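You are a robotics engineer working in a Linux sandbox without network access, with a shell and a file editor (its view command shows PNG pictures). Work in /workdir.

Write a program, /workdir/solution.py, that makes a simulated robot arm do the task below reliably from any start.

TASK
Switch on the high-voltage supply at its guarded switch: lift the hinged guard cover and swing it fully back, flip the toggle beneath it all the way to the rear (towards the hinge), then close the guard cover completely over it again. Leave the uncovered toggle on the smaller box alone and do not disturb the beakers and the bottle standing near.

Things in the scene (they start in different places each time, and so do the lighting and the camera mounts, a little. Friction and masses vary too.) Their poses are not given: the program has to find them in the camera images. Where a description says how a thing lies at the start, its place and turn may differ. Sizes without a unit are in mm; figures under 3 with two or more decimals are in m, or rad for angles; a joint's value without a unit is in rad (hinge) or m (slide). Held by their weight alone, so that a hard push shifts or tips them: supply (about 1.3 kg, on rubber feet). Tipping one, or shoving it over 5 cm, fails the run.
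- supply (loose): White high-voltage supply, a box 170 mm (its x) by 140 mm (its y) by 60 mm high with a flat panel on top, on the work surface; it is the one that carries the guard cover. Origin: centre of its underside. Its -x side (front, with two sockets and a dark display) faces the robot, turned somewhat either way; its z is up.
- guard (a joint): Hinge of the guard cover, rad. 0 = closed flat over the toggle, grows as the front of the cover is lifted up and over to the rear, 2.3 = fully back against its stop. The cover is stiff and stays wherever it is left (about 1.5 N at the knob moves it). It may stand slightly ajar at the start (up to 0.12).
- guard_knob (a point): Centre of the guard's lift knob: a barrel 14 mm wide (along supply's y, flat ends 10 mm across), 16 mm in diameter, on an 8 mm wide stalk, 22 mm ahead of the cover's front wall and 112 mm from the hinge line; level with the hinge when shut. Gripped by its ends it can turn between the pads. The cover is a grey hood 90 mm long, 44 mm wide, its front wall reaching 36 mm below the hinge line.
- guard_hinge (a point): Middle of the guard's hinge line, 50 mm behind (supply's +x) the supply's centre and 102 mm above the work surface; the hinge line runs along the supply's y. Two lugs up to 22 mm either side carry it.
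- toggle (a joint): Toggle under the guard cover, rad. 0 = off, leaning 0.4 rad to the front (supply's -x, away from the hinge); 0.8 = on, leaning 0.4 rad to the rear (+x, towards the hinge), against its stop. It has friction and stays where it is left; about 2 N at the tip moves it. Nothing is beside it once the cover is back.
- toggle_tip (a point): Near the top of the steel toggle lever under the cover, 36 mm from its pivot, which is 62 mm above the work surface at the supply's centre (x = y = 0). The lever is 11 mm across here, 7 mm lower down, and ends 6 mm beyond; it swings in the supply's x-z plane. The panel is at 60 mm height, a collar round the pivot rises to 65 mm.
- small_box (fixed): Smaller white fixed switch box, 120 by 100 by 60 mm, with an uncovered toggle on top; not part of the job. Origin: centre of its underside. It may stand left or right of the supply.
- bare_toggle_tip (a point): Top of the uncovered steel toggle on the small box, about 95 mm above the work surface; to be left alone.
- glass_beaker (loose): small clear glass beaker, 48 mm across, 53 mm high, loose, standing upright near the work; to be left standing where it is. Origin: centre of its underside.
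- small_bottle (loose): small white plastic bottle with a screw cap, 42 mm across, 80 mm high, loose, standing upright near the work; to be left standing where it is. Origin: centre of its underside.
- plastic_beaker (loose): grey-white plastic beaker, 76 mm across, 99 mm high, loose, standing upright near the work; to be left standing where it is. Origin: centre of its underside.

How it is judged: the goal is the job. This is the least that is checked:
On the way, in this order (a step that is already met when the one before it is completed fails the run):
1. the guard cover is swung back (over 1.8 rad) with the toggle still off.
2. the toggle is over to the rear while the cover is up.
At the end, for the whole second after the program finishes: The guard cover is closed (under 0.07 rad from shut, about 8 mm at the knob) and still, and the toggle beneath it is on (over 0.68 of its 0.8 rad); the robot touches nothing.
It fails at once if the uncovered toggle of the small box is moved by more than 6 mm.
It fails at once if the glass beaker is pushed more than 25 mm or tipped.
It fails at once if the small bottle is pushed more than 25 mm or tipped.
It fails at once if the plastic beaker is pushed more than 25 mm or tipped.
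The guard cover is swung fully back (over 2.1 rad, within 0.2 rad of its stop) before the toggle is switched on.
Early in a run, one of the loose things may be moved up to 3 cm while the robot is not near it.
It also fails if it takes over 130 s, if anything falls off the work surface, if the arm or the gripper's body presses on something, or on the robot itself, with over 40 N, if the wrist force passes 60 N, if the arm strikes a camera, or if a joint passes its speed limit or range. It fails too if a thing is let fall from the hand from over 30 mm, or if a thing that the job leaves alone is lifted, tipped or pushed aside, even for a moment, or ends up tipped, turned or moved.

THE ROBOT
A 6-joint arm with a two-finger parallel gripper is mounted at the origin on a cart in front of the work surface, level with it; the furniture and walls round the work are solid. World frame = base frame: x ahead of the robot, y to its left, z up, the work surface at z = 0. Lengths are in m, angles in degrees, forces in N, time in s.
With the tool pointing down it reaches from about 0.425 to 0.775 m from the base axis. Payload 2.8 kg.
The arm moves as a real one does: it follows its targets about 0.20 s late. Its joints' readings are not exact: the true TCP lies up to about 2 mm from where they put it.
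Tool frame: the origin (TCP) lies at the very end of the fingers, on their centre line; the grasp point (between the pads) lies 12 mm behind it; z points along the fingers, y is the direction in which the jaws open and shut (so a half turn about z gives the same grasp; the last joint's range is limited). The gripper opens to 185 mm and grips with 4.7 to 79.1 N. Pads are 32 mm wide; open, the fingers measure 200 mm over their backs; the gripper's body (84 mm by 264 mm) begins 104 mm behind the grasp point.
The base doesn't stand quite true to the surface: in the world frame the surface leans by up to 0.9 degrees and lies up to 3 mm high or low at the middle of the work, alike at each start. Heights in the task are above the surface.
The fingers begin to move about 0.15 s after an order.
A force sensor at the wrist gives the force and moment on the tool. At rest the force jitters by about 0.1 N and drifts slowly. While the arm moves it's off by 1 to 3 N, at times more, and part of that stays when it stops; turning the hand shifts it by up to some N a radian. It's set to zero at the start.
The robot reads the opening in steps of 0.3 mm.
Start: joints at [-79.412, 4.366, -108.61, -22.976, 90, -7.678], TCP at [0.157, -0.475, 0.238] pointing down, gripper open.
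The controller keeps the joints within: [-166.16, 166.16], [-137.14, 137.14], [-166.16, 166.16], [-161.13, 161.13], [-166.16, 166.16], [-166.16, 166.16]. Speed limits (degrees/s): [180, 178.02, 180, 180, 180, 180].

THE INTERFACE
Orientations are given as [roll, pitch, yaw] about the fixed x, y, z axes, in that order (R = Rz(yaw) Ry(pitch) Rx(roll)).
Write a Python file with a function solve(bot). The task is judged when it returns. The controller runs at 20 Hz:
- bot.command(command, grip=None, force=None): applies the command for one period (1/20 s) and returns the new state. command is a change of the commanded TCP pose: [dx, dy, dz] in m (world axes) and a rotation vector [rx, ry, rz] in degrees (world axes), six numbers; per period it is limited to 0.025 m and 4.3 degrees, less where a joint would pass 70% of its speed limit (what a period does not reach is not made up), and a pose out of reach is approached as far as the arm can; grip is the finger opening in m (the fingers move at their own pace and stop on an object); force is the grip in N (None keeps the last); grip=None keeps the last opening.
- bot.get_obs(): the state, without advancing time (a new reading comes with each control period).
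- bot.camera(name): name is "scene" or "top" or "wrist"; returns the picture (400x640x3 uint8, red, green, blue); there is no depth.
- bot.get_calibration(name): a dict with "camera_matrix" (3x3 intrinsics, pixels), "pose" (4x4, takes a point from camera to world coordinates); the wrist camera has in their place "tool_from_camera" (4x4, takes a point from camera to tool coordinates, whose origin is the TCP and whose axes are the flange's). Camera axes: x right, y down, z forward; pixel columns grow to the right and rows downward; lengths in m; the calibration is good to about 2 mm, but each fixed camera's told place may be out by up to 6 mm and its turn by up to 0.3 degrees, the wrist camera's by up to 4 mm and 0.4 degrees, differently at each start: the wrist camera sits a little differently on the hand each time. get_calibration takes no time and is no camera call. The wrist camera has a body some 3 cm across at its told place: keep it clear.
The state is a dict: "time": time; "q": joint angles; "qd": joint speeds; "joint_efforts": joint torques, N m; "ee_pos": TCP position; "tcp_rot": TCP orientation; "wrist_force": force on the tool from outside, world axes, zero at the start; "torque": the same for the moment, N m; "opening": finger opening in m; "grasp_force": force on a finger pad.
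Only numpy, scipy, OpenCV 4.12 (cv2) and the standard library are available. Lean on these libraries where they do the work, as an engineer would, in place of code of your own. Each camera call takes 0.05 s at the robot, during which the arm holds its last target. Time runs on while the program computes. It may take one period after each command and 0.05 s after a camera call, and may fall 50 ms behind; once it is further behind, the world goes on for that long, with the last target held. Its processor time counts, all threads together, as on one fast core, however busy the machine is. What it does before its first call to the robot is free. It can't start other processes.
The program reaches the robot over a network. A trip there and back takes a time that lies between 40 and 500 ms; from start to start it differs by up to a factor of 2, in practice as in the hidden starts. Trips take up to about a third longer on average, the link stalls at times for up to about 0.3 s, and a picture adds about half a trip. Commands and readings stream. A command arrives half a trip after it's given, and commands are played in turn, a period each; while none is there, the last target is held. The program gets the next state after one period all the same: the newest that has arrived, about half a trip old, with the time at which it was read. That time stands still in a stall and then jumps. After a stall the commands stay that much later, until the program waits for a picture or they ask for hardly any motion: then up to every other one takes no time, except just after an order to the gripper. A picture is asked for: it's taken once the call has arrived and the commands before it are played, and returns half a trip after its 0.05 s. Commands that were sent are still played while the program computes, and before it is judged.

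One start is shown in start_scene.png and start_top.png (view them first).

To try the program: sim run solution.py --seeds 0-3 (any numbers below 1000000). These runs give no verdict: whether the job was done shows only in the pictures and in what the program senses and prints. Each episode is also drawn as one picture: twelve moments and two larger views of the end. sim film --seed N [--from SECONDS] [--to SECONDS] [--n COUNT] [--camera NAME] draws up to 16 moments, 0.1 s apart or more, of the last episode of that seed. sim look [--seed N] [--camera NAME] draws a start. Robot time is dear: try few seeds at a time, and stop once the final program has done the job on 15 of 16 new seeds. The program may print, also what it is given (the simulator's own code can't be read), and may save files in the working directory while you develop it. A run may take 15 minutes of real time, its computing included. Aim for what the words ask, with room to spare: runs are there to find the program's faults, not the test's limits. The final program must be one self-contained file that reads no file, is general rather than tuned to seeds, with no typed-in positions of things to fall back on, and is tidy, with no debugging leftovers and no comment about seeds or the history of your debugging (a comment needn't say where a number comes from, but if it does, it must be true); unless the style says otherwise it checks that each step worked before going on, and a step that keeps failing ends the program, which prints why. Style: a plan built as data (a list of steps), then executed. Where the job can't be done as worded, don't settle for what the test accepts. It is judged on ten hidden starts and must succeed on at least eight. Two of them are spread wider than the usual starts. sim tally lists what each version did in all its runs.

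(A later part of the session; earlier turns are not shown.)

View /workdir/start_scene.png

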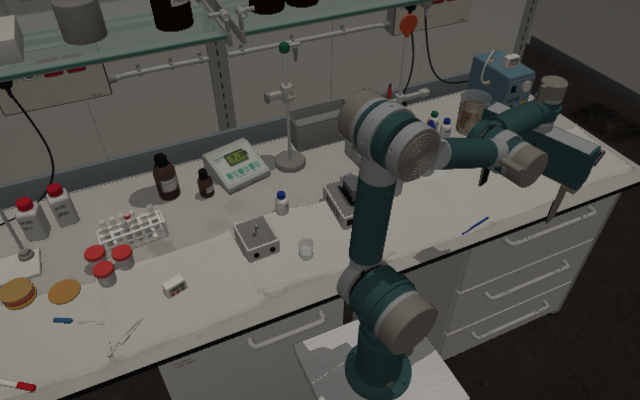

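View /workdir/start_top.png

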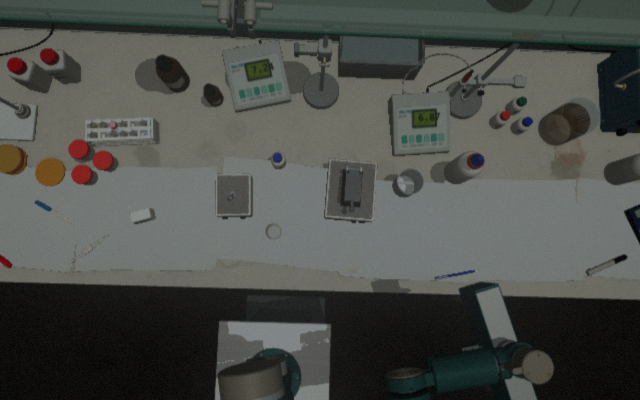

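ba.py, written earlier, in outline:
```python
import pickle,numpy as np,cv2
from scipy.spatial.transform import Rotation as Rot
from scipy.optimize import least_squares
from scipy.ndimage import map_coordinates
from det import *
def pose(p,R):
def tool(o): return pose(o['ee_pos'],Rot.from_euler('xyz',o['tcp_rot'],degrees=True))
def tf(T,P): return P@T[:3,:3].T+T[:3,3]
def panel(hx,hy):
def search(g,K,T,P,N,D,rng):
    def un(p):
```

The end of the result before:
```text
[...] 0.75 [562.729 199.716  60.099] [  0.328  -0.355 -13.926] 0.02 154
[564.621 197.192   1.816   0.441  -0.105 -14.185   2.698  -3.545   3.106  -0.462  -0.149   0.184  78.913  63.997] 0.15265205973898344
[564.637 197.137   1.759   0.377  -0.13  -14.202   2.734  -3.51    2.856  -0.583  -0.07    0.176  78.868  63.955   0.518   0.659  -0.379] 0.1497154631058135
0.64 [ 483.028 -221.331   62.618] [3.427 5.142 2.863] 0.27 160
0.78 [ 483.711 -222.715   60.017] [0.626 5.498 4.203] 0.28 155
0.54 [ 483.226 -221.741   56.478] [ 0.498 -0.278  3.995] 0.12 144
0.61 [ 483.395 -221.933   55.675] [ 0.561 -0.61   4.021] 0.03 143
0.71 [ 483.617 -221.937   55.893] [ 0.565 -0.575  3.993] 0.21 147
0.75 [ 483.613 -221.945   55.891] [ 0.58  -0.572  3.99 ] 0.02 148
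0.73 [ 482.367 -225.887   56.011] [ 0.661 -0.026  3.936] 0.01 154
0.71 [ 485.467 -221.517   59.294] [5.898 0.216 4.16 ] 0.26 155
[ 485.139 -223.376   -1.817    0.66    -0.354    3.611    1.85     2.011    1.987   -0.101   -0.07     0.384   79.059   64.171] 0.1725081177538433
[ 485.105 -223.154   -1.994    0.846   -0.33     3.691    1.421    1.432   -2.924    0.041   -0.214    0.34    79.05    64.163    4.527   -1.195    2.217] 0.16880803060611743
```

```bash
cd /workdir; cat > ba3.py <<'E'
from ba import *
def seg(a,b,out,n):
    a,b=np.array(a,float),np.array(b,float);d=(b-a)/np.linalg.norm(b-a)
    return np.hstack([np.linspace(a,b,n),np.tile(out,(n,1)),np.tile(d,(n,1))])
def hand(op,g):
    g=np.array(g)/1e3;h=op/2;E=[]
    for s in(1,-1):
        E+=[seg([-.012,s*h,g[0]],[.012,s*h,g[0]],[0,-s,0],15),seg([g[1],s*h,-.005],[g[2],s*h,-.06],[-1,0,0],15),seg([.016,s*(h+g[3]),-.005],[.016,s*(h+g[4]),-.07],[1,0,0],15)]
    E.append(seg([g[5],-.04,-.116],[g[5],.04,-.116],[1,0,0],15))
    return np.vstack(E)
def srch(g,K,T,E,rng):
    P,N,D=E[:,:3],E[:,3:6],E[:,6:]
    u=project(K,T,P);t=project(K,T,P+D*1e-3)-u;n=t[:,::-1]*[1,-1];n/=np.linalg.norm(n,axis=1)[:,None]
    n*=np.sign(((project(K,T,P+N*1e-3)-u)*n).sum(1))[:,None]
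    s=np.arange(-rng-1,rng+1.01,.1);q=(u[:,None]+n[:,None]*s[:,None]).astype(np.float32)
    v=cv2.remap(g,q,None,cv2.INTER_CUBIC);d=v[:,16:]-v[:,:-16];i=d.argmax(1)
    return u+n*s[8:-8][i][:,None],n,d.max(1)*(i>0)*(i<d.shape[1]-1)
data=[pickle.load(open(f'd/p{k}.pkl','rb')) for k in(0,1)]
K=np.array(data[0][2]['camera_matrix']);X0=np.array(data[0][2]['tool_from_camera'])
p=np.r_[[564.621,197.192,1.816,0.441,-0.105,-14.185,2.698,-3.545,3.106,-0.462,-0.149,0.184],[485.139,-223.376,-1.817,0.66,-0.354,3.611,1.85,2.011,1.987,-0.101,-0.07,0.384],79,64,0,-15,-15,8.5,20,42]
def items(p):
    P,N=panel(*p[24:26]/1e3);E=np.c_[P,N,np.cross(N,[0,0,1])]
    for k in(0,1):
        a=p[12*k:];S=pose(a[:3]/1e3,Rot.from_rotvec(a[3:6],degrees=True));X=pose(X0[:3,3]+a[6:9]/1e3,Rot.from_rotvec(a[9:12],degrees=True)*Rot.from_matrix(X0[:3,:3]))
        for im,o in data[k][0][:8]:
            yield im,np.linalg.inv(S)@tool(o)@X,E
            if o['opening']>.18: yield im,X,hand(o['opening'],p[26:])
G=lambda im:cv2.GaussianBlur(cv2.cvtColor(im,cv2.COLOR_RGB2GRAY).astype(np.float32),(0,0),.6)
for rng in(12,4,2,2):
    M=[srch(G(im),K,T,E,rng if len(E)<160 else 2) for im,T,E in items(p)]
    R=lambda p:[((project(K,T,E[:,:3])-u)*n).sum(1)*(w>6) for (im,T,E),(u,n,w) in zip(items(p),M)]
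    f=least_squares(lambda p:np.hstack(R(p)),p,loss='cauchy',f_scale=.4,x_scale='jac');p=f.x
print(p[:12],p[12:24],p[24:],sep='\n')
for r in R(p): print(np.median(r.reshape(-1,40 if len(r)==160 else 15),1),np.median(abs(r)).round(2))
E
python3 ba3.py
```

```text
[564.654 197.152   1.659   0.504  -0.148 -14.138   2.624  -2.58    2.941  -0.294  -0.131   0.155]
[ 485.061 -223.604   -2.087    0.403   -0.292    3.733    2.13     2.47     2.45    -0.      -0.151    0.239]
[ 78.967  64.068  -0.022 -14.42  -14.461   8.203  11.746  42.895]
[-0.112  0.017 -0.093  0.191] 0.19
[-0.003 -0.089 -0.051  0.202  0.093  0.135  0.   ] 0.15
[-0.099  0.013  0.15   0.101] 0.2
[-0.003  0.065 -0.051  0.202  0.093  0.135  0.   ] 0.13
[0.093 0.    0.047 0.199] 0.2
[ 0.114  0.     0.    -0.202] 0.11
[-0.088  0.     0.    -0.351] 0.11
[-0.085  0.     0.    -0.301] 0.11
[-0.006  0.017 -0.103  0.   ] 0.1
[-0.202 -0.147 -0.051  0.202  0.093  0.132  0.   ] 0.13
[ 0.105  0.    -0.045  0.206] 0.1
[-0.003  0.065  0.048  0.103  0.    -0.066  0.   ] 0.1
[0.092 0.    0.001 0.004] 0.1
[ 0.094  0.029 -0.014 -0.117 -0.02  -0.046  0.   ] 0.09
[ 0.059 -0.046  0.099  0.105] 0.11
[ 0.094  0.029  0.073 -0.118  0.018 -0.046  0.   ] 0.11
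[ 0.058  0.    -0.2    0.097] 0.11
[ 0.202 -0.002 -0.105  0.005] 0.11
[-0.095  0.    -0.106  0.002] 0.11
[-0.093  0.    -0.105  0.001] 0.1
[-0.099  0.012  0.096 -0.09 ] 0.1
[-0.01  -0.146 -0.024 -0.019 -0.015 -0.046  0.   ] 0.1
[ 0.011  0.006  0.239 -0.079] 0.19
[ 0.094 -0.152  0.    -0.118 -0.02  -0.047  0.   ] 0.1
```

```bash
cd /workdir; cat ba3.py | head -n -1 > ba4.py; cat >> ba4.py <<'E'
V=[(im,T) for im,T,E in items(p) if len(E)==160]
pickle.dump((V,K),open('d/V.pkl','wb'))
E
python3 ba4.py >/dev/null; cat > cov.py <<'E'
from ba import *
V,K=pickle.load(open('d/V.pkl','rb'))
def tri(k,pts):
    A=0;B=0
    for j,(i,uv) in enumerate(zip((1,3,7),pts)):
        T=V[8*k+i][1];u=[(uv[0]-672*j+.5)/3.2-.5+220,(uv[1]-704*k+.5)/3.2-.5+80,1];d=T[:3,:3]@np.linalg.solve(K,u);d/=np.linalg.norm(d)
        M=np.eye(3)-np.outer(d,d);A=A+M;B=B+M@T[:3,3]
    return np.linalg.solve(A,B)*1e3
print('knob',tri(0,[(345,587),(1019,494),(1901,518)]),tri(1,[(354,1256),(1028,1164),(1869,1188)]))
print('fl',tri(0,[(267,514),(938,410),(1853,428)]),tri(1,[(277,1152),(947,1079),(1821,1097)]))
print('fr',tri(0,[(424,512),(1098,407),(1804,562)]),tri(1,[(432,1149),(1103,1075),(1775,1228)]))
print('rl',tri(0,[(260,240),(937,141),(1606,350)]),tri(1,[(272,908),(945,820),(1573,1016)]))
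print('rr',tri(0,[(425,237),(1087,138),(1556,483)]),tri(1,[(435,905),(1095,817),(1526,1148)]))
print('hinge',tri(0,[(341,182),(1010,92),(1535,392)]),tri(1,[(351,850),(1020,771),(1502,1058)]))
c=pickle.load(open('d/probe.pkl','rb'))['top'][0]
for s in range(36):
    r,sec=find_rim(cv2.imread(f'd/top{s}.png')[...,::-1].copy(),np.array(c['camera_matrix']),np.array(c['pose']),(0.56,0),0.48,0.002,np.radians(np.arange(-54,55,2)),hx=.082,hy=.066,inset=.008)
    print(s,np.round(r[:3],3),round(np.degrees(r[3])),np.round(sec,2))
E
python3 cov.py
```

```text
knob [-62.151  -0.204 105.325] [-62.124  -0.38  106.401]
fl [-44.309   9.605  79.349] [-41.225   9.83   70.108]
fr [-29.958  -9.218 154.325] [-29.601  -9.093 151.701]
rl [38.762  9.887 78.225] [39.815  9.381 78.245]
rr [ 31.867  -9.138 154.782] [ 29.92   -9.079 155.768]
hinge [ 51.139  -0.623 103.452] [ 51.56   -0.941 102.796]
0 [0.955 0.57  0.197] -14 [0.47 0.84 0.05 0.21]
1 [ 0.959  0.518 -0.201] 4 [0.46 0.87 0.08 0.28]
2 [0.748 0.515 0.21 ] -12 [0.39 0.05 0.28 0.31]
3 [ 0.764  0.505 -0.098] 4 [0.52 0.86 0.06 0.24]
4 [0.705 0.465 0.196] -10 [0.47 0.82 0.08 0.28]
5 [ 0.751  0.482 -0.172] -14 [ 0.4   0.75 -0.38  0.07]
6 [0.63  0.449 0.26 ] 2 [0.44 0.9  0.11 0.28]
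7 [ 0.697  0.525 -0.107] -12 [0.43 0.86 0.12 0.35]
8 [0.794 0.487 0.191] 12 [ 0.42  0.18 -0.2   0.1 ]
9 [ 0.662  0.622 -0.127] 18 [0.38 0.88 0.09 0.24]
10 [0.688 0.515 0.205] -10 [0.36 0.84 0.14 0.28]
11 [0.96  0.621 0.101] -32 [ 0.4  -0.02 -0.   -0.8 ]
12 [ 0.728  0.587 -0.184] -20 [0.4  0.88 0.11 0.24]
13 [ 0.758  0.582 -0.119] -6 [0.39 0.86 0.09 0.42]
14 [ 0.766  0.609 -0.047] 22 [0.41 0.14 0.06 0.17]
15 [0.713 0.574 0.137] -16 [0.46 0.83 0.1  0.21]
16 [ 0.793  0.619 -0.211] -4 [ 0.4   0.19  0.45 -0.07]
17 [0.889 0.574 0.083] -14 [0.56 0.86 0.07 0.24]
18 [ 0.775  0.55  -0.145] -12 [0.41 0.83 0.1  0.24]
19 [ 0.583  0.538 -0.124] -20 [ 0.41  0.18 -0.2   0.14]
20 [ 0.658  0.531 -0.217] 4 [ 0.4   0.17  0.22 -0.07]
21 [0.507 0.586 0.177] -22 [ 0.38  0.73 -0.37  0.07]
22 [ 0.72   0.609 -0.119] 10 [ 0.39  0.73 -0.39  0.03]
23 [0.591 0.651 0.145] -18 [0.41 0.05 0.03 0.59]
24 [ 0.634  0.576 -0.056] 14 [0.53 0.86 0.05 0.24]
25 [0.689 0.584 0.053] -22 [0.48 0.68 0.42 0.  ]
26 [0.81  0.586 0.105] 2 [ 0.39  0.14 -0.    0.03]
27 [ 0.717  0.537 -0.017] 12 [0.4  0.95 0.09 0.28]
28 [0.683 0.55  0.136] -24 [0.41 0.84 0.09 0.28]
29 [0.717 0.515 0.203] -10 [ 0.39  0.04 -0.25 -0.35]
30 [0.76  0.519 0.095] -8 [ 0.37  0.76 -0.39  0.1 ]
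31 [ 0.564  0.61  -0.089] 10 [ 0.4   0.75 -0.37  0.07]
32 [ 0.668  0.499 -0.145] -8 [0.39 0.88 0.13 0.28]
33 [ 0.788  0.418 -0.233] -20 [ 0.39  0.73 -0.39  0.14]
34 [0.898 0.539 0.201] 2 [0.43 0.85 0.12 0.28]
35 [ 0.808  0.532 -0.216] 6 [0.42 0.85 0.06 0.24]
```

```bash
cd /workdir; head -8 cov.py > cov2.py; cat >> cov2.py <<'E'
print('fl',tri(0,[(267,514),(938,410),(1804,562)]),tri(1,[(277,1152),(947,1079),(1775,1228)]))
print('fr',tri(0,[(424,512),(1098,407),(1853,428)]),tri(1,[(432,1149),(1103,1075),(1821,1097)]))
print('rl',tri(0,[(260,240),(937,141),(1556,483)]),tri(1,[(272,908),(945,820),(1526,1148)]))
print('rr',tri(0,[(425,237),(1087,138),(1606,350)]),tri(1,[(435,905),(1095,817),(1573,1016)]))
E
python3 cov2.py; python3 - <<'E'
import pickle,numpy as np
np.set_printoptions(precision=2,suppress=True,linewidth=160)
L=pickle.load(open('/workdir/d/p1.pkl','rb'))[1]
for p,o in L[95:175:2]: print(o['time'],(o['ee_pos']-p)*1e3,o['wrist_force'],round(o['opening'],4),o['grasp_force'])
E
```

```text
fl [-39.317  21.319 106.673] [-37.5    21.748  98.955]
fr [-38.859 -21.897 107.14 ] [-36.541 -22.164 100.537]
rl [ 36.597  21.084 106.545] [ 36.692  20.986 104.999]
rr [ 35.971 -21.066 108.789] [ 36.051 -21.431 107.896]
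5.5333 [ 0.2  -1.37  2.07] [1.4  4.36 0.17] 0.1847 0.0
6.4833 [ 0.09 -0.49  2.15] [1.07 4.29 0.1 ] 0.1847 0.0
6.5667 [ 0.07 -0.48 12.49] [1.07 4.32 0.09] 0.1847 0.0
6.6833 [ 0.07 -0.47 30.43] [ 1.    4.23 -0.  ] 0.1847 0.0
6.7583 [ 0.08 -0.48 51.12] [0.99 4.34 0.16] 0.1847 0.0
6.875 [ 0.09 -0.49 69.05] [0.99 4.35 0.1 ] 0.1847 0.0
6.9667 [ 0.09 -0.49 79.42] [1.12 4.22 0.22] 0.1847 0.0
7.075 [ 0.34 -0.64 80.58] [1.02 4.28 0.84] 0.1847 0.0
7.1833 [ 1.06 -1.11 76.38] [0.72 4.46 0.98] 0.1847 0.0
7.275 [ 1.28 -1.28 66.21] [1.39 3.6  0.7 ] 0.1847 0.0
7.375 [ 1.21 -1.23 49.45] [0.65 4.08 0.59] 0.1847 0.0
7.4833 [ 0.4  -0.7  29.01] [ 1.33  4.17 -0.28] 0.1847 0.0
7.5583 [-0.17 -0.3  17.22] [ 0.93  3.97 -0.92] 0.1847 0.0
7.6667 [-0.85  0.15  5.82] [ 1.03  3.57 -1.05] 0.1847 0.0
7.7833 [-0.46 -0.12  1.93] [ 1.12  3.98 -0.1 ] 0.1847 0.0
8.7667 [ 0.63 -0.44  0.95] [1.25 4.19 0.23] 0.1847 0.0
8.8583 [ 4.79 -0.23  2.27] [1.08 4.25 0.11] 0.1847 0.0
8.9667 [11.94  0.15  4.49] [1.21 4.28 0.27] 0.1847 0.0
9.05 [20.21  0.55  7.09] [1.14 4.29 0.19] 0.1847 0.0
9.125 [27.36  0.94  9.33] [1.02 4.4  0.14] 0.1847 0.0
9.2417 [31.51  1.16 10.62] [1.06 4.39 0.14] 0.1847 0.0
9.3333 [32.    1.19 10.75] [1.25 4.25 0.34] 0.1847 0.0
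9.425 [31.65  1.47 10.33] [1.3  4.23 0.41] 0.1825 0.0
9.5667 [27.07  2.94  6.85] [1.87 4.72 0.12] 0.1597 0.0
9.6667 [20.55  2.45  5.12] [ 1.73  4.21 -0.03] 0.141 0.0
9.7583 [13.69  1.48  3.81] [1.23 4.19 0.42] 0.1239 0.0
9.85 [7.42 0.64 2.46] [0.86 4.12 0.26] 0.1067 0.0
9.9583 [2.61 0.04 1.27] [ 0.67  4.22 -0.18] 0.0861 0.0
10.05 [ 1.05 -0.33  0.96] [1.35 4.41 0.3 ] 0.069 0.0
11.0167 [ 0.26 -0.4   0.78] [1.42 4.29 0.12] 0.0399 0.0
11.0833 [ 1.13 -0.33  0.75] [1.32 4.35 0.26] 0.0399 0.0
11.2083 [ 2.72 -0.28  0.78] [1.4  4.25 0.18] 0.0399 0.0
11.2833 [ 4.62 -0.14  0.77] [1.53 4.2  0.11] 0.0399 0.0
11.4333 [ 6.39 -0.06  0.76] [1.3  4.34 0.08] 0.0399 0.0
11.5333 [ 7.68 -0.01  0.78] [1.49 4.21 0.07] 0.0399 0.0
11.6417 [ 8.48 -0.11  1.05] [1.69 4.1  0.02] 0.0399 0.0
11.7417 [ 9.09 -0.48  1.72] [2.18 4.14 0.35] 0.0399 0.0
11.8167 [ 9.02 -0.72  1.94] [1.97 4.54 0.5 ] 0.0399 0.0
11.9083 [ 8.16 -1.07  2.21] [1.1  4.61 0.56] 0.0399 0.0
12.025 [ 6.36 -1.74  3.26] [1.32 3.92 1.12] 0.0399 0.0
```

```bash
cd /workdir; cat > solution.py <<'E'
"""Switch on the guarded high-voltage supply: open the guard, flip the toggle, shut the guard.

The top camera finds the supply roughly. The wrist camera, calibrated against the fingers,
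then measures its pose and the angles of guard and toggle. Each of the two is pinched lightly,
led along its arc and eased against its stop by feel, and the result is checked by eye.

Lengths are in m and angles in rad. A pose is a 4x4 matrix.
"""
from dataclasses import dataclass
from typing import Callable

import cv2
import numpy as np
from scipy.optimize import least_squares
from scipy.spatial.transform import Rotation

# The supply's top: a grey panel inside a white rim.
PANEL_HALF = np.array([0.079, 0.064])
PANEL_HEIGHT = 0.060
RIM_WIDTH = 0.006

# The robot.
PERIOD = 0.05
WRIST_TO_TCP = 0.28
WRIST_RANGE = (0.44, 0.62)  # from the base axis: clear of the arm itself and of the shelves
FULL_OPENING = 0.185
STRADDLE_OPENING = 0.070  # the fingers pass either side of the cover, whatever its angle
GRIP_FORCE = 6.0  # light, so that the pads slip rather than drag the supply
GRIP_DEPTH = 0.007  # from the finger ends to the centre of the handle
TRAVEL_SPEED = 0.16
TURN_RATE = 0.6
CREEP_SPEED = 0.0015

# Easing a lever against its stop.
STOP_MARGIN = 0.002  # the creep begins this far before the expected stop
STOP_OVERTRAVEL = 0.003  # and ends at the latest this far beyond it
STOP_FORCE = 2.5

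# TCP places for wrist pictures, in the supply's frame.
OVERVIEW = (-0.03, 0, 0.22)
VIEWPOINTS = ((0.0, 0, 0.15), (-0.07, 0, 0.14))

ATTEMPTS = 3
LAST_RETRY_TIME = 108.0


class StepFailed(Exception):
    """A step did not have the effect it should."""


# ---------------------------------------------------------------- geometry

def make_pose(position, rotation):
    pose = np.eye(4)
    pose[:3, :3] = rotation.as_matrix()
    pose[:3, 3] = position
    return pose


def nudged(pose, change):
    """The pose after a shift and a rotation vector, both in its own axes."""
    return pose @ make_pose(change[:3], Rotation.from_rotvec(change[3:]))


def rotation_of(pose):
    return Rotation.from_matrix(pose[:3, :3])


def difference(start, end):
    """Shift and rotation vector, in world axes, that lead from one pose to another."""
    return end[:3, 3] - start[:3, 3], (rotation_of(end) * rotation_of(start).inv()).as_rotvec()


def project(intrinsics, camera, points):
    local = (points - camera[:3, 3]) @ camera[:3, :3]
    return local[:, :2] / local[:, 2:] * np.diag(intrinsics)[:2] + intrinsics[:2, 2]


def unit(vectors):
    return vectors / np.linalg.norm(vectors, axis=-1, keepdims=True)


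def eased(duration):
    """Progress from 0 to 1, one value a period, with a gentle start and end."""
    count = max(int(duration / PERIOD), 8)
    return (1 - np.cos(np.linspace(0, np.pi, count + 1)[1:])) / 2


# ---------------------------------------------------------------- edge models
# An edge model has one row for each sample: point, direction of the edge, outward direction.

def line(start, end, outward, count):
    along = unit(np.subtract(end, start))
    return np.hstack([np.linspace(start, end, count), np.tile(np.r_[along, outward], (count, 1))])


def ball_outline(centre, radius, eye, count):
    sight = unit(centre - eye)
    across = unit(np.cross(sight, [0, 1, 0]))
    turn = np.linspace(0, 2 * np.pi, count, endpoint=False)[:, None]
    outward = np.cos(turn) * across + np.sin(turn) * np.cross(sight, across)
    return np.hstack([centre + radius * outward, np.cross(sight, outward), outward])


def panel_edges():
    """Border of the panel, in the supply's frame, side by side."""
    (x, y), z = PANEL_HALF, PANEL_HEIGHT
    ends = [line((s * x, -0.9 * y, z), (s * x, 0.9 * y, z), (s, 0, 0), 30) for s in (1, -1)]
    sides = [line((-0.9 * x, s * y, z), (0.9 * x, s * y, z), (0, s, 0), 30) for s in (1, -1)]
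    return np.vstack(ends + sides)


def finger_edges(opening):
    """Outline of the open fingers as the wrist camera sees it, in the tool's frame."""
    edges = []
    for s in (1, -1):
        y = s * opening / 2
        edges += [line((-0.012, y, 0), (0.012, y, 0), (0, -s, 0), 15),
                  line((-0.0144, y, -0.005), (-0.0144, y, -0.06), (-1, 0, 0), 15),
                  line((0.016, y + s * 0.0082, -0.005), (0.016, y + s * 0.0117, -0.07), (1, 0, 0), 15)]
    return np.vstack(edges)


def guard_edges(eye):
    """Edges of cover, stalk and knob that show from the eye, in the guard's frame."""
    front, top, bottom, half = -0.090, 0.003, -0.036, 0.022
    knob = ball_outline(np.array([-0.112, 0, 0]), 0.0078, eye, 40)
    edges = [knob, line((front, -half, top), (front, half, top), (-1, 0, 0), 14)]
    for s in (1, -1):
        edges += [line((-0.016, s * half, top), (front, s * half, top), (0, s, 0), 12),
                  line((-0.093, s * 0.004, 0), (-0.103, s * 0.004, 0), (0, s, 0), 5)]
    if eye[0] < front:
        edges.append(line((front, -half, bottom), (front, half, bottom), (0, 0, -1), 14))
    return np.vstack(edges)


def toggle_edges(eye):
    """Outline of the toggle lever from the eye, in the toggle's frame."""
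    tip = ball_outline(np.array([-0.036, 0, 0]), 0.0055, eye, 40)
    shaft = [line((-0.018, s * 0.0042, 0), (-0.034, s * 0.0055, 0), (0, s, 0), 6) for s in (1, -1)]
    return np.vstack([tip[tip[:, 6] <= 0], *shaft])


@dataclass(frozen=True)
class Lever:
    """A part that turns about the supply's y, with its handle on its own -x axis."""
    name: str
    pivot: tuple
    radius: float
    rest_elevation: float  # of the handle above the supply's -x, at angle 0
    travel: float
    handle_width: float
    pad_offset: float  # the pads' centre is held this far to the front of the handle
    speed: float
    edges: Callable

    def frame(self, angle):
        return make_pose(self.pivot, Rotation.from_euler("y", self.rest_elevation + angle))

    def handle(self, angle):
        return (self.frame(angle) @ [-self.radius, 0, 0, 1])[:3]


GUARD = Lever("guard", (0.050, 0, 0.102), 0.112, 0.0, 2.3, 0.014, 0.001, 0.05, guard_edges)
TOGGLE = Lever("toggle", (0, 0, 0.062), 0.036, np.pi / 2 - 0.4, 0.8, 0.011, 0.004, 0.015, toggle_edges)


# ---------------------------------------------------------------- vision

@dataclass
class View:
    """A wrist picture and the state of the hand when it was taken."""
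    grey: np.ndarray
    tool: np.ndarray
    opening: float


def to_grey(picture):
    return cv2.cvtColor(picture, cv2.COLOR_RGB2GRAY).astype(np.float32)


def rim_scores(plan_view, cell):
    """How well the supply's rim, square to the axes, fits round each cell of a log-grey plan view."""
    gap = round(1.2 * RIM_WIDTH / cell)
    half_x, half_y = np.round((PANEL_HALF + 0.4 * RIM_WIDTH) / cell).astype(int)
    sides = []
    for axis, offset, window in ((1, half_x, (1, 2 * (half_y - gap) + 1)),
                                 (0, half_y, (2 * (half_x - gap) + 1, 1))):
        for s in (1, -1):
            over_panel = np.clip((plan_view - np.roll(plan_view, s * gap, axis)) / 0.10, -1, 1)
            over_bench = np.clip((plan_view - np.roll(plan_view, -s * gap, axis)) / 0.05, -1, 1)
            sides.append(np.roll(cv2.blur(0.7 * over_panel + 0.3 * over_bench, window), -s * offset, axis))
    return (np.mean(sides, axis=0) + np.min(sides, axis=0)) / 2


def find_rim(grey, intrinsics, camera, around, reach, max_turn, ruled_out=()):
    """Best match for the supply within a distance and a turn of a pose: (score up to 1, pose)."""
    cell = 0.002
    n = int((reach + 0.1) / cell)
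    from_cell = np.array([[cell, 0, -n * cell], [0, cell, -n * cell], [0, 0, PANEL_HEIGHT], [0, 0, 1]])
    log_grey = np.log(grey + 8)
    matches = []
    for turn in np.arange(-max_turn, max_turn, 0.025):
        frame = nudged(around, [0, 0, 0, 0, 0, turn])
        homography = intrinsics @ (np.linalg.inv(camera) @ frame @ from_cell)[:3]
        plan_view = cv2.warpPerspective(log_grey, homography, (2 * n + 1, 2 * n + 1),
                                        flags=cv2.INTER_LINEAR | cv2.WARP_INVERSE_MAP,
                                        borderMode=cv2.BORDER_REPLICATE)
        allowed = cv2.circle(np.zeros(plan_view.shape, np.uint8), (n, n), int(reach / cell), 1, -1)
        for pose in ruled_out:
            i, j = np.linalg.solve(frame, pose[:, 3])[:2] / cell + n
            cv2.circle(allowed, (int(i), int(j)), int(0.05 / cell), 0, -1)
        _, score, _, (i, j) = cv2.minMaxLoc(rim_scores(plan_view, cell), allowed)
        matches.append((score, nudged(frame, [(i - n) * cell, (j - n) * cell, 0, 0, 0, 0])))
    return max(matches, key=lambda match: match[0])


def project_edges(intrinsics, camera, edges):
    """Pixels of an edge model, and their outward normals."""
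    points = edges[:, :3]
    pixels = project(intrinsics, camera, points)
    along = project(intrinsics, camera, points + 1e-3 * edges[:, 3:6]) - pixels
    outward = project(intrinsics, camera, points + 1e-3 * edges[:, 6:]) - pixels
    normals = unit(along[:, ::-1] * [1, -1])
    return pixels, np.where(np.sum(normals * outward, axis=1, keepdims=True) < 0, -normals, normals)


def sample(image, pixels):
    return cv2.remap(image, pixels.astype(np.float32), None, cv2.INTER_CUBIC, borderMode=cv2.BORDER_REPLICATE)


def match_edges(grey, intrinsics, camera, edges, reach):
    """Strongest outward rise in brightness within reach of each sample: pixels, normals, found."""
    pixels, normals = project_edges(intrinsics, camera, edges)
    offsets = np.arange(-reach - 0.8, reach + 0.85, 0.1)
    profiles = sample(grey, pixels[:, None] + normals[:, None] * offsets[:, None])
    rise = profiles[:, 16:] - profiles[:, :-16]
    best = rise.argmax(axis=1)
    found = (rise.max(axis=1) > 4) & (best > 0) & (best < rise.shape[1] - 1)
    return pixels + normals * offsets[8 + best, None], normals, found


def fit_supply(views, intrinsics, supply, mount):
    """Fit the supply's pose and the camera's mount to the edges of the panel and the fingers."""
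    panel = panel_edges()
    spread = np.array([0.02, 0.02, 0.005, 0.004, 0.004, 0.1] + [0.003] * 3 + [0.004] * 3)

    def sightings(change):
        to_supply, camera = np.linalg.inv(nudged(supply, change[:6])), nudged(mount, change[6:])
        for view in views:
            yield view.grey, to_supply @ view.tool @ camera, panel
            yield view.grey, camera, finger_edges(view.opening)

    def errors(change, matches):
        return [np.sum((project(intrinsics, camera, edges[:, :3]) - pixels) * normals, axis=1)[found]
                for (_, camera, edges), (pixels, normals, found) in zip(sightings(change), matches)]

    change = np.zeros(12)
    for reach in (9, 5, 2.5, 2):
        matches = [match_edges(grey, intrinsics, camera, edges, reach) for grey, camera, edges in sightings(change)]
        change = least_squares(lambda c: np.hstack(errors(c, matches) + [c / spread]), change,
                               loss="cauchy", f_scale=0.25 * reach, x_scale=spread, ftol=1e-4).x
    agreement = min(np.sum(np.abs(error) < 1) / len(found)
                    for error, (_, _, found) in zip(errors(change, matches), matches))
    if agreement < 0.55:
        raise StepFailed(f"only {agreement:.0%} of the panel's or the fingers' edges fit a wrist picture")
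    return nudged(supply, change[:6]), nudged(mount, change[6:])


def gradient_directions(grey):
    """Brightness gradient, of length near 1 on any clear edge and near 0 on plain surfaces."""
    log_grey = np.log(grey + 8)
    gradient = np.dstack([cv2.Scharr(log_grey, -1, 1, 0), cv2.Scharr(log_grey, -1, 0, 1)]) / 32
    length = np.linalg.norm(gradient, axis=2)
    return gradient / (cv2.dilate(length, np.ones((3, 3))) + 0.015)[..., None]


def angle_scores(lever, angles, views, intrinsics, supply, mount):
    """How well the lever's edges fit the views at each angle, from 0 to 1."""
    scores = np.zeros(len(angles))
    to_lever = [np.linalg.inv(supply @ lever.frame(angle)) for angle in angles]
    for view in views:
        directions = gradient_directions(view.grey)
        for i, transform in enumerate(to_lever):
            camera = transform @ view.tool @ mount
            pixels, normals = project_edges(intrinsics, camera, lever.edges(camera[:3, 3]))
            scores[i] += np.mean(np.sum(sample(directions, pixels[None])[0] * normals, axis=1) ** 2)
    return scores / len(views)


def read_angle(lever, *scene):
    """The lever's angle, searched over its whole travel."""
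    step = 0.001 / lever.radius
    coarse = np.arange(-4 * step, lever.travel + 5 * step, step)
    fine = coarse[angle_scores(lever, coarse, *scene).argmax()] + np.linspace(-step, step, 9)
    scores = angle_scores(lever, fine, *scene)
    if scores.max() < 0.15:
        raise StepFailed(f"the {lever.name} cannot be made out in the wrist pictures")
    return fine[scores.argmax()]


# ---------------------------------------------------------------- motion

class Arm:
    """Streams targets to the robot and keeps track of the commanded pose."""

    def __init__(self, bot):
        self.bot = bot
        self.state = bot.get_obs()
        self.target = self.pose()
        self.picture_times = []

    def pose(self):
        return make_pose(self.state["ee_pos"], Rotation.from_euler("xyz", self.state["tcp_rot"], degrees=True))

    def round_trip(self):
        """Delay of the link: a picture takes a trip and a half and one period."""
        return (np.median(self.picture_times) - PERIOD) / 1.5

    def picture(self, camera):
        before = self.bot.get_obs()["time"]
        picture = self.bot.camera(camera)
        self.state = self.bot.get_obs()
        self.picture_times.append(self.state["time"] - before)
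        return to_grey(picture)

    def send(self, pose, grip=None):
        shift, turn = difference(self.target, pose)
        self.state = self.bot.command(np.r_[shift, np.degrees(turn)], grip=grip, force=GRIP_FORCE)
        self.target = pose

    def hold(self, duration):
        """Stay put; returns the mean wrist force meanwhile."""
        forces = []
        for _ in range(int(np.ceil(duration / PERIOD))):
            self.send(self.target)
            forces.append(self.state["wrist_force"])
        return np.mean(forces, axis=0)

    def wait_until(self, condition, complaint):
        for _ in range(int(3.0 / PERIOD)):
            self.send(self.target)
            if condition():
                return
        raise StepFailed(complaint)

    def settle(self):
        def arrived():
            shift, _ = difference(self.target, self.pose())
            return np.linalg.norm(shift) < 0.003 and np.max(np.abs(self.state["qd"])) < 0.6
        self.hold(0.3)
        self.wait_until(arrived, "the arm does not reach its target")

    def follow(self, poses):
        """Play a path, and give it up if the hand meets something."""
        start_force = self.state["wrist_force"]
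        for pose in poses:
            self.send(pose)
            if np.linalg.norm(self.state["wrist_force"] - start_force) > 18:
                raise StepFailed("the hand met an unexpected resistance")

    def move(self, goal):
        """Straight move."""
        start = self.target
        shift, turn = difference(start, goal)
        duration = max(np.linalg.norm(shift) / TRAVEL_SPEED, np.linalg.norm(turn) / TURN_RATE) + 0.4
        self.follow(make_pose(start[:3, 3] + s * shift, Rotation.from_rotvec(s * turn) * rotation_of(start))
                    for s in eased(duration))

    def swing(self, goal):
        """Long move, which goes round the base instead of cutting across towards it."""
        def about_base(angle):
            return make_pose((0, 0, 0), Rotation.from_euler("z", angle))
        start = self.target
        sweep = np.arctan2(goal[1, 3], goal[0, 3]) - np.arctan2(start[1, 3], start[0, 3])
        shift, turn = difference(start, about_base(-sweep) @ goal)
        duration = max(np.linalg.norm(goal[:3, 3] - start[:3, 3]) / TRAVEL_SPEED,
                       np.linalg.norm(turn) / TURN_RATE) + 0.4
        self.follow(about_base(s * sweep)
                    @ make_pose(start[:3, 3] + s * shift, Rotation.from_rotvec(s * turn) * rotation_of(start))
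                    for s in eased(duration))

    def set_opening(self, opening):
        self.send(self.target, grip=opening)
        self.wait_until(lambda: abs(self.state["opening"] - opening) < 0.002, "the fingers are blocked")

    def pinch(self, width):
        """Close gently on a thing of known width."""
        self.set_opening(width + 0.008)
        for opening in np.arange(width + 0.008, width - 0.004, -0.0008):
            self.send(self.target, grip=opening)
        self.send(self.target, grip=0.0)
        self.hold(self.round_trip() + 0.3)

    def holds(self, width):
        return abs(self.state["opening"] - width) < 0.0025 and self.state["grasp_force"] > GRIP_FORCE / 3

    def view(self):
        """Wrist picture with the arm at rest and the fingers wide open."""
        self.set_opening(FULL_OPENING)
        self.settle()
        grey = cv2.GaussianBlur(self.picture("wrist"), (0, 0), 0.6)
        self.hold(PERIOD)
        self.target = self.pose()
        return View(grey, self.target, self.state["opening"])


# ---------------------------------------------------------------- the job

class Job:
    """What is known about the supply, and the actions and checks that the plan is made of."""

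    def __init__(self, bot):
        self.arm = Arm(bot)
        self.top = {key: np.array(value) for key, value in bot.get_calibration("top").items()}
        wrist = bot.get_calibration("wrist")
        self.intrinsics = np.array(wrist["camera_matrix"])
        self.mount = np.array(wrist["tool_from_camera"])
        self.supply = None
        self.false_finds = []
        self.views = []
        self.angles = {}

    def hand_pose(self, point):
        """Hand at a point of the supply's frame, jaws along its y, leaning to keep the wrist in range."""
        position = (self.supply @ [*point, 1])[:3]
        distance = np.hypot(*position[:2])
        lean = np.clip((distance - np.clip(distance, *WRIST_RANGE)) / WRIST_TO_TCP, -0.25, 0.6)
        return make_pose(position, rotation_of(self.supply) * Rotation.from_euler("xy", [np.pi, -lean]))

    def grip_pose(self, lever, angle):
        return nudged(self.hand_pose(lever.handle(angle)), [-lever.pad_offset, 0, GRIP_DEPTH, 0, 0, 0])

    def find_supply(self):
        """Find the supply from above, go there and find it again with the wrist camera."""
        within_reach = make_pose((np.mean(WRIST_RANGE), 0, 0), Rotation.identity())
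        score, rough = find_rim(self.arm.picture("top"), self.top["camera_matrix"], self.top["pose"],
                                within_reach, 0.38, 0.95, self.false_finds)
        if score < 0.3 or not 0.33 < np.hypot(*rough[:2, 3]) < 0.78:
            self.false_finds.append(rough)
            raise StepFailed("the top camera shows no supply within reach")
        self.supply = rough
        self.arm.swing(self.hand_pose(OVERVIEW))
        view = self.arm.view()
        score, closer = find_rim(view.grey, self.intrinsics, view.tool @ self.mount, rough, 0.07, 0.35)
        if score < 0.4:
            self.false_finds.append(rough)
            raise StepFailed("what the top camera found is not the supply")
        self.supply, self.mount = fit_supply([view], self.intrinsics, closer, self.mount)

    def inspect(self):
        """Take fresh close views, nearest first, and measure the supply's pose in them."""
        poses = sorted(map(self.hand_pose, VIEWPOINTS),
                       key=lambda pose: np.linalg.norm(pose[:3, 3] - self.arm.target[:3, 3]))
        views = []
        for pose in poses:
            self.arm.move(pose)
            views.append(self.arm.view())
        _, rough = find_rim(views[0].grey, self.intrinsics, views[0].tool @ self.mount, self.supply, 0.04, 0.2)
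        self.supply, self.mount = fit_supply(views, self.intrinsics, rough, self.mount)
        self.views, self.angles = views, {}

    def angle(self, lever):
        """The lever's angle as seen since the supply was last touched."""
        if not self.views:
            self.inspect()
        if lever not in self.angles:
            self.angles[lever] = read_angle(lever, self.views, self.intrinsics, self.supply, self.mount)
        return self.angles[lever]

    def turn(self, lever, stop):
        """Pinch the lever's handle, lead it to the stop at the given angle and let go."""
        arm = self.arm
        start = np.clip(self.angle(lever), 0, lever.travel)
        sense = 1 if stop > 0 else -1
        near = stop - sense * STOP_MARGIN / lever.radius
        arm.set_opening(STRADDLE_OPENING)
        arm.move(self.grip_pose(lever, start))
        arm.settle()
        arm.pinch(lever.handle_width)
        if not arm.holds(lever.handle_width):
            raise StepFailed(f"the fingers missed the {lever.name}")
        duration = abs(near - start) * lever.radius / lever.speed
        arm.follow(self.grip_pose(lever, start + s * (near - start)) for s in eased(duration))
        self.ease_to_stop(lever, near, sense)
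        arm.set_opening(STRADDLE_OPENING)
        self.views = []

    def ease_to_stop(self, lever, start, sense):
        """Creep on along the arc until the stop pushes back."""
        arm = self.arm
        onward = sense * (self.supply @ lever.frame(start))[:3, 2]
        arm.hold(arm.round_trip() + 0.2)
        before = arm.hold(0.2)
        for distance in np.arange(0, STOP_MARGIN + STOP_OVERTRAVEL, CREEP_SPEED * PERIOD):
            arm.send(self.grip_pose(lever, start + sense * distance / lever.radius))
            if (before - arm.state["wrist_force"]) @ onward > STOP_FORCE:
                return

    def check(self, lever, low, high):
        angle = self.angle(lever)
        print(f"  the {lever.name} is at {angle:.3f} rad")
        if not low <= angle <= high:
            raise StepFailed(f"the {lever.name} is at {angle:.2f} rad, not within {low} to {high}")

    def withdraw(self):
        """Let go and lift the hand clear of the supply."""
        self.arm.set_opening(STRADDLE_OPENING)
        self.arm.move(self.hand_pose(OVERVIEW))
        self.arm.settle()

    def recover(self):
        """After a failure: let go, take up the arm's real pose and forget what was seen."""
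        self.arm.send(self.arm.target, grip=STRADDLE_OPENING)
        self.arm.hold(self.arm.round_trip() + 0.6)
        self.arm.target = self.arm.pose()
        self.views = []


@dataclass(frozen=True)
class Step:
    name: str
    action: Callable
    arguments: tuple = ()
    expected: tuple = ()  # (lever, lowest angle, highest angle), to be seen after the action


GUARD_BACK = (GUARD, 2.22, 2.4)
GUARD_SHUT = (GUARD, -0.1, 0.03)
TOGGLE_ON = (TOGGLE, 0.74, 1.0)

PLAN = [
    Step("find the supply", Job.find_supply),
    Step("measure the supply", Job.inspect),
    Step("swing the guard back", Job.turn, (GUARD, GUARD.travel), (GUARD_BACK,)),
    Step("switch the toggle on", Job.turn, (TOGGLE, TOGGLE.travel), (TOGGLE_ON,)),
    Step("close the guard", Job.turn, (GUARD, 0.0), (GUARD_SHUT,)),
    Step("withdraw", Job.withdraw),
]


def execute(job, step):
    """Do a step and check it, with a few attempts; returns whether it worked."""
    for _ in range(ATTEMPTS):
        print(f"{job.arm.state['time']:.1f} s: {step.name}")
        try:
            step.action(job, *step.arguments)
            for expectation in step.expected:
                job.check(*expectation)
            return True
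        except StepFailed as failure:
            print(f"  failed: {failure}")
            job.recover()
        if job.arm.state["time"] > LAST_RETRY_TIME:
            print("  no time is left for another attempt")
            break
    return False


def solve(bot):
    job = Job(bot)
    for step in PLAN:
        if not execute(job, step):
            print(f"Stopped: could not {step.name}.")
            return
    print("Done: the supply is on and its guard is closed.")
E
cat > rec.py <<'E'

import pickle as _pk, time as _tm
_solve=solve
def solve(bot):
    L=dict(log=[],fits=[],marks=[],pics=[])
    class B:
        get_obs=staticmethod(bot.get_obs); get_calibration=staticmethod(bot.get_calibration)
        def camera(s,n):
            im=bot.camera(n); L['pics'].append((n,im)); return im
        def command(s,c,grip=None,force=None):
            o=bot.command(c,grip=grip,force=force); L['log'].append((c,grip,o)); return o
    g=globals(); f0=g['fit_supply']; r0=g['find_rim']; e0=Job.ease_to_stop; p0=Arm.pinch
    def fit(views,K,S,X):
        L['fits'].append([[(v.grey,v.tool,v.opening) for v in views],K,S,X])
        S,X=f0(views,K,S,X); L['fits'][-1]+=[S,X]
        print('    fit',np.round((S@[0,0,.06,1])[:3]*1e3,1),np.round(rotation_of(S).as_euler('xyz',degrees=True),2),np.round(X[:3,3]*1e3,1)); return S,X
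    def rim(*a):
        r=r0(*a); L.setdefault('rim',[]).append(round(r[0],2)); return r
    def ease(s,lever,start,sense):
        a=len(L['log']); r=e0(s,lever,start,sense); L['marks'].append((L['pin'],a,len(L['log']),s.supply,lever.name,sense))
        d=sum(np.array(c[:3]) for c,_,_ in L['log'][a:]); F=np.array([o['wrist_force'] for _,_,o in L['log'][L['pin']:]])
        print('    crept %.1f mm, peak dF %.1f'%(np.linalg.norm(d)*1e3,np.linalg.norm(F-F[0],axis=1).max()),'end',np.round((F[-1]-F[0])@s.supply[:3,:3],1),'opening',round(s.arm.state['opening']*1e3,1)); return r
    def pin(s,w):
        L['pin']=len(L['log']); L['rt']=s.round_trip(); return p0(s,w)
    g['fit_supply']=fit; g['find_rim']=rim; Job.ease_to_stop=ease; Arm.pinch=pin
    try: _solve(B())
    finally:
        g['fit_supply']=f0; g['find_rim']=r0; Job.ease_to_stop=e0; Arm.pinch=p0
        L['top']=bot.get_calibration('top'); n='d/r%d.pkl'%(abs(L['top']['pose'][0][3])*1e9%1e5)
        print('   ',n,'rim',L.get('rim'),'trip',L.get('rt')); _pk.dump(L,open(n,'wb'))
E
cat solution.py rec.py > dev.py
cat > off.py <<'E'
from solution import *
import pickle,time
np.set_printoptions(precision=2,suppress=True,linewidth=160)
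for k in 0,1:
    vs,log,c,(x,y,yaw),top,ct=pickle.load(open(f'd/p{k}.pkl','rb'))
    K=np.array(c['camera_matrix']);X=np.array(c['tool_from_camera'])
    V=[View(cv2.GaussianBlur(to_grey(i),(0,0),.6),make_pose(o['ee_pos'],Rotation.from_euler('xyz',o['tcp_rot'],degrees=True)),o['opening']) for i,o in vs]
    t=time.process_time()
    s,S=find_rim(to_grey(top),np.array(ct['camera_matrix']),np.array(ct['pose']),make_pose((.53,0,0),Rotation.identity()),.38,.95);print(s,S[:3,3]*1e3,time.process_time()-t)
    s,S=find_rim(V[0].grey,K,V[0].tool@X,S,.07,.35);print(s)
    for w in([0],[0,1]):
        S,X=fit_supply([V[i] for i in w],K,S,X);print((S@[0,0,.06,1])*1e3,rotation_of(S).as_euler('xyz',degrees=True),X[:3,3]*1e3,time.process_time()-t)
    print(read_angle(GUARD,V[1:3],K,S,X),time.process_time()-t)
    S,X=fit_supply([V[i] for i in (0,1,6,7)],K,S,X);print((S@[0,0,.06,1])*1e3,rotation_of(S).as_euler('xyz',degrees=True),X[:3,3]*1e3)
    print(read_angle(GUARD,V[:8],K,S,X))
E
python3 off.py
```

```text
0.9864682555198669 [570.29 198.19   0.  ] 0.517721991
0.678183913230896
[ 564.81  197.19   61.53 1000.  ] [  0.03  -0.01 -14.25] [  76.45   -6.9  -207.31] 0.5897669260000001
[ 564.51  196.56   61.34 1000.  ] [  0.09   0.01 -14.07] [  76.5    -8.31 -207.17] 0.6738919010000001
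0.022321428571428575 0.843800912
[ 564.48  196.73   61.49 1000.  ] [  0.46  -0.02 -14.11] [  76.53   -7.92 -207.26]
0.020089285714285712
0.9398200511932373 [ 480.77 -216.73    0.  ] 0.3472638349999997
0.6259185671806335
[ 485.29 -222.76   65.25 1000.  ] [-0.05  5.24  3.11] [  75.67   -3.65 -207.86] 0.42992256799999984
[ 485.68 -223.54   61.78 1000.  ] [0.   5.14 3.53] [  75.64   -3.72 -207.89] 0.49909932099999965
0.19196428571428573 0.6627362769999996
[ 484.13 -224.49   62.1  1000.  ] [ 4.81 -0.67  4.12] [  75.92   -3.11 -207.8 ]
Traceback (most recent call last):
  File "/workdir/off.py", line 15, in <module>
    print(read_angle(GUARD,V[:8],K,S,X))
          ~~~~~~~~~~^^^^^^^^^^^^^^^^^^^
  File "/workdir/solution.py", line 298, in read_angle
    raise StepFailed(f"the {lever.name} cannot be made out in the wrist pictures")
solution.StepFailed: the guard cannot be made out in the wrist pictures
```

```bash
cd /workdir; python3 - <<'E'
s=open('solution.py').read()
s=s.replace('"""Strongest outward rise','"""Innermost clear outward rise')
s=s.replace('''    best = rise.argmax(axis=1)
    found = (rise.max(axis=1) > 4) & (best > 0) & (best < rise.shape[1] - 1)
    return pixels + normals * offsets[8 + best, None], normals, found
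''','''    peaks = (rise == maximum_filter1d(rise, 15)) & (rise > np.maximum(4, 0.18 * rise.max(axis=1, keepdims=True)))
    peaks[:, [0, -1]] = False
    return pixels + normals * offsets[8 + peaks.argmax(axis=1), None], normals, peaks.any(axis=1)
''')
s=s.replace('from scipy.optimize','from scipy.ndimage import maximum_filter1d\nfrom scipy.optimize')
s=s.replace('''    change = np.zeros(12)
''','''    def residuals(change, matches, scale):
        """Edge errors under a Cauchy loss, and priors under a square one."""
        error = np.hstack(errors(change, matches))
        return np.r_[np.sign(error) * scale * np.sqrt(np.log1p((error / scale) ** 2)), change / spread]

    change = np.zeros(12)
''')
s=s.replace('''least_squares(lambda c: np.hstack(errors(c, matches) + [c / spread]), change,
                               loss="cauchy", f_scale=0.25 * reach, x_scale=spread, ftol=1e-4).x''','least_squares(residuals, change, args=(matches, 0.25 * reach), x_scale=spread, ftol=1e-5).x')
s=s.replace('-0.9 * y','-0.8 * y').replace(' 0.9 * y',' 0.8 * y').replace('0.9 * x','0.8 * x')
s=s.replace('0.005, 0.004, 0.004, 0.1]','0.005, 0.008, 0.008, 0.1]')
open('solution.py','w').write(s)
E
python3 off.py
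```

```text
0.9864682555198669 [570.29 198.19   0.  ] 0.5220028539999999
0.678183913230896
[ 565.1   197.15   61.45 1000.  ] [  0.09  -0.04 -14.18] [  76.25   -7.09 -207.43] 0.602584426
[ 564.55  196.61   61.34 1000.  ] [  0.18  -0.03 -14.12] [  76.51   -8.01 -207.2 ] 0.6975808290000001
0.022321428571428575 0.871262843
[ 564.49  196.76   61.53 1000.  ] [  0.39  -0.08 -14.14] [  76.56   -7.88 -207.23]
0.017857142857142856
0.9398200511932373 [ 480.77 -216.73    0.  ] 0.40193593100000014
0.6259185671806335
[ 485.19 -224.06   57.87 1000.  ] [-0.01 -0.09  3.93] [  75.65   -3.71 -207.92] 0.4800038309999999
[ 484.84 -223.96   57.68 1000.  ] [ 0.07 -0.16  3.82] [  75.89   -3.42 -207.75] 0.5826442099999998
0.03794642857142857 0.7520341909999999
[ 484.83 -224.06   57.78 1000.  ] [ 0.19 -0.2   3.77] [  75.95   -3.3  -207.78]
0.040178571428571425
```

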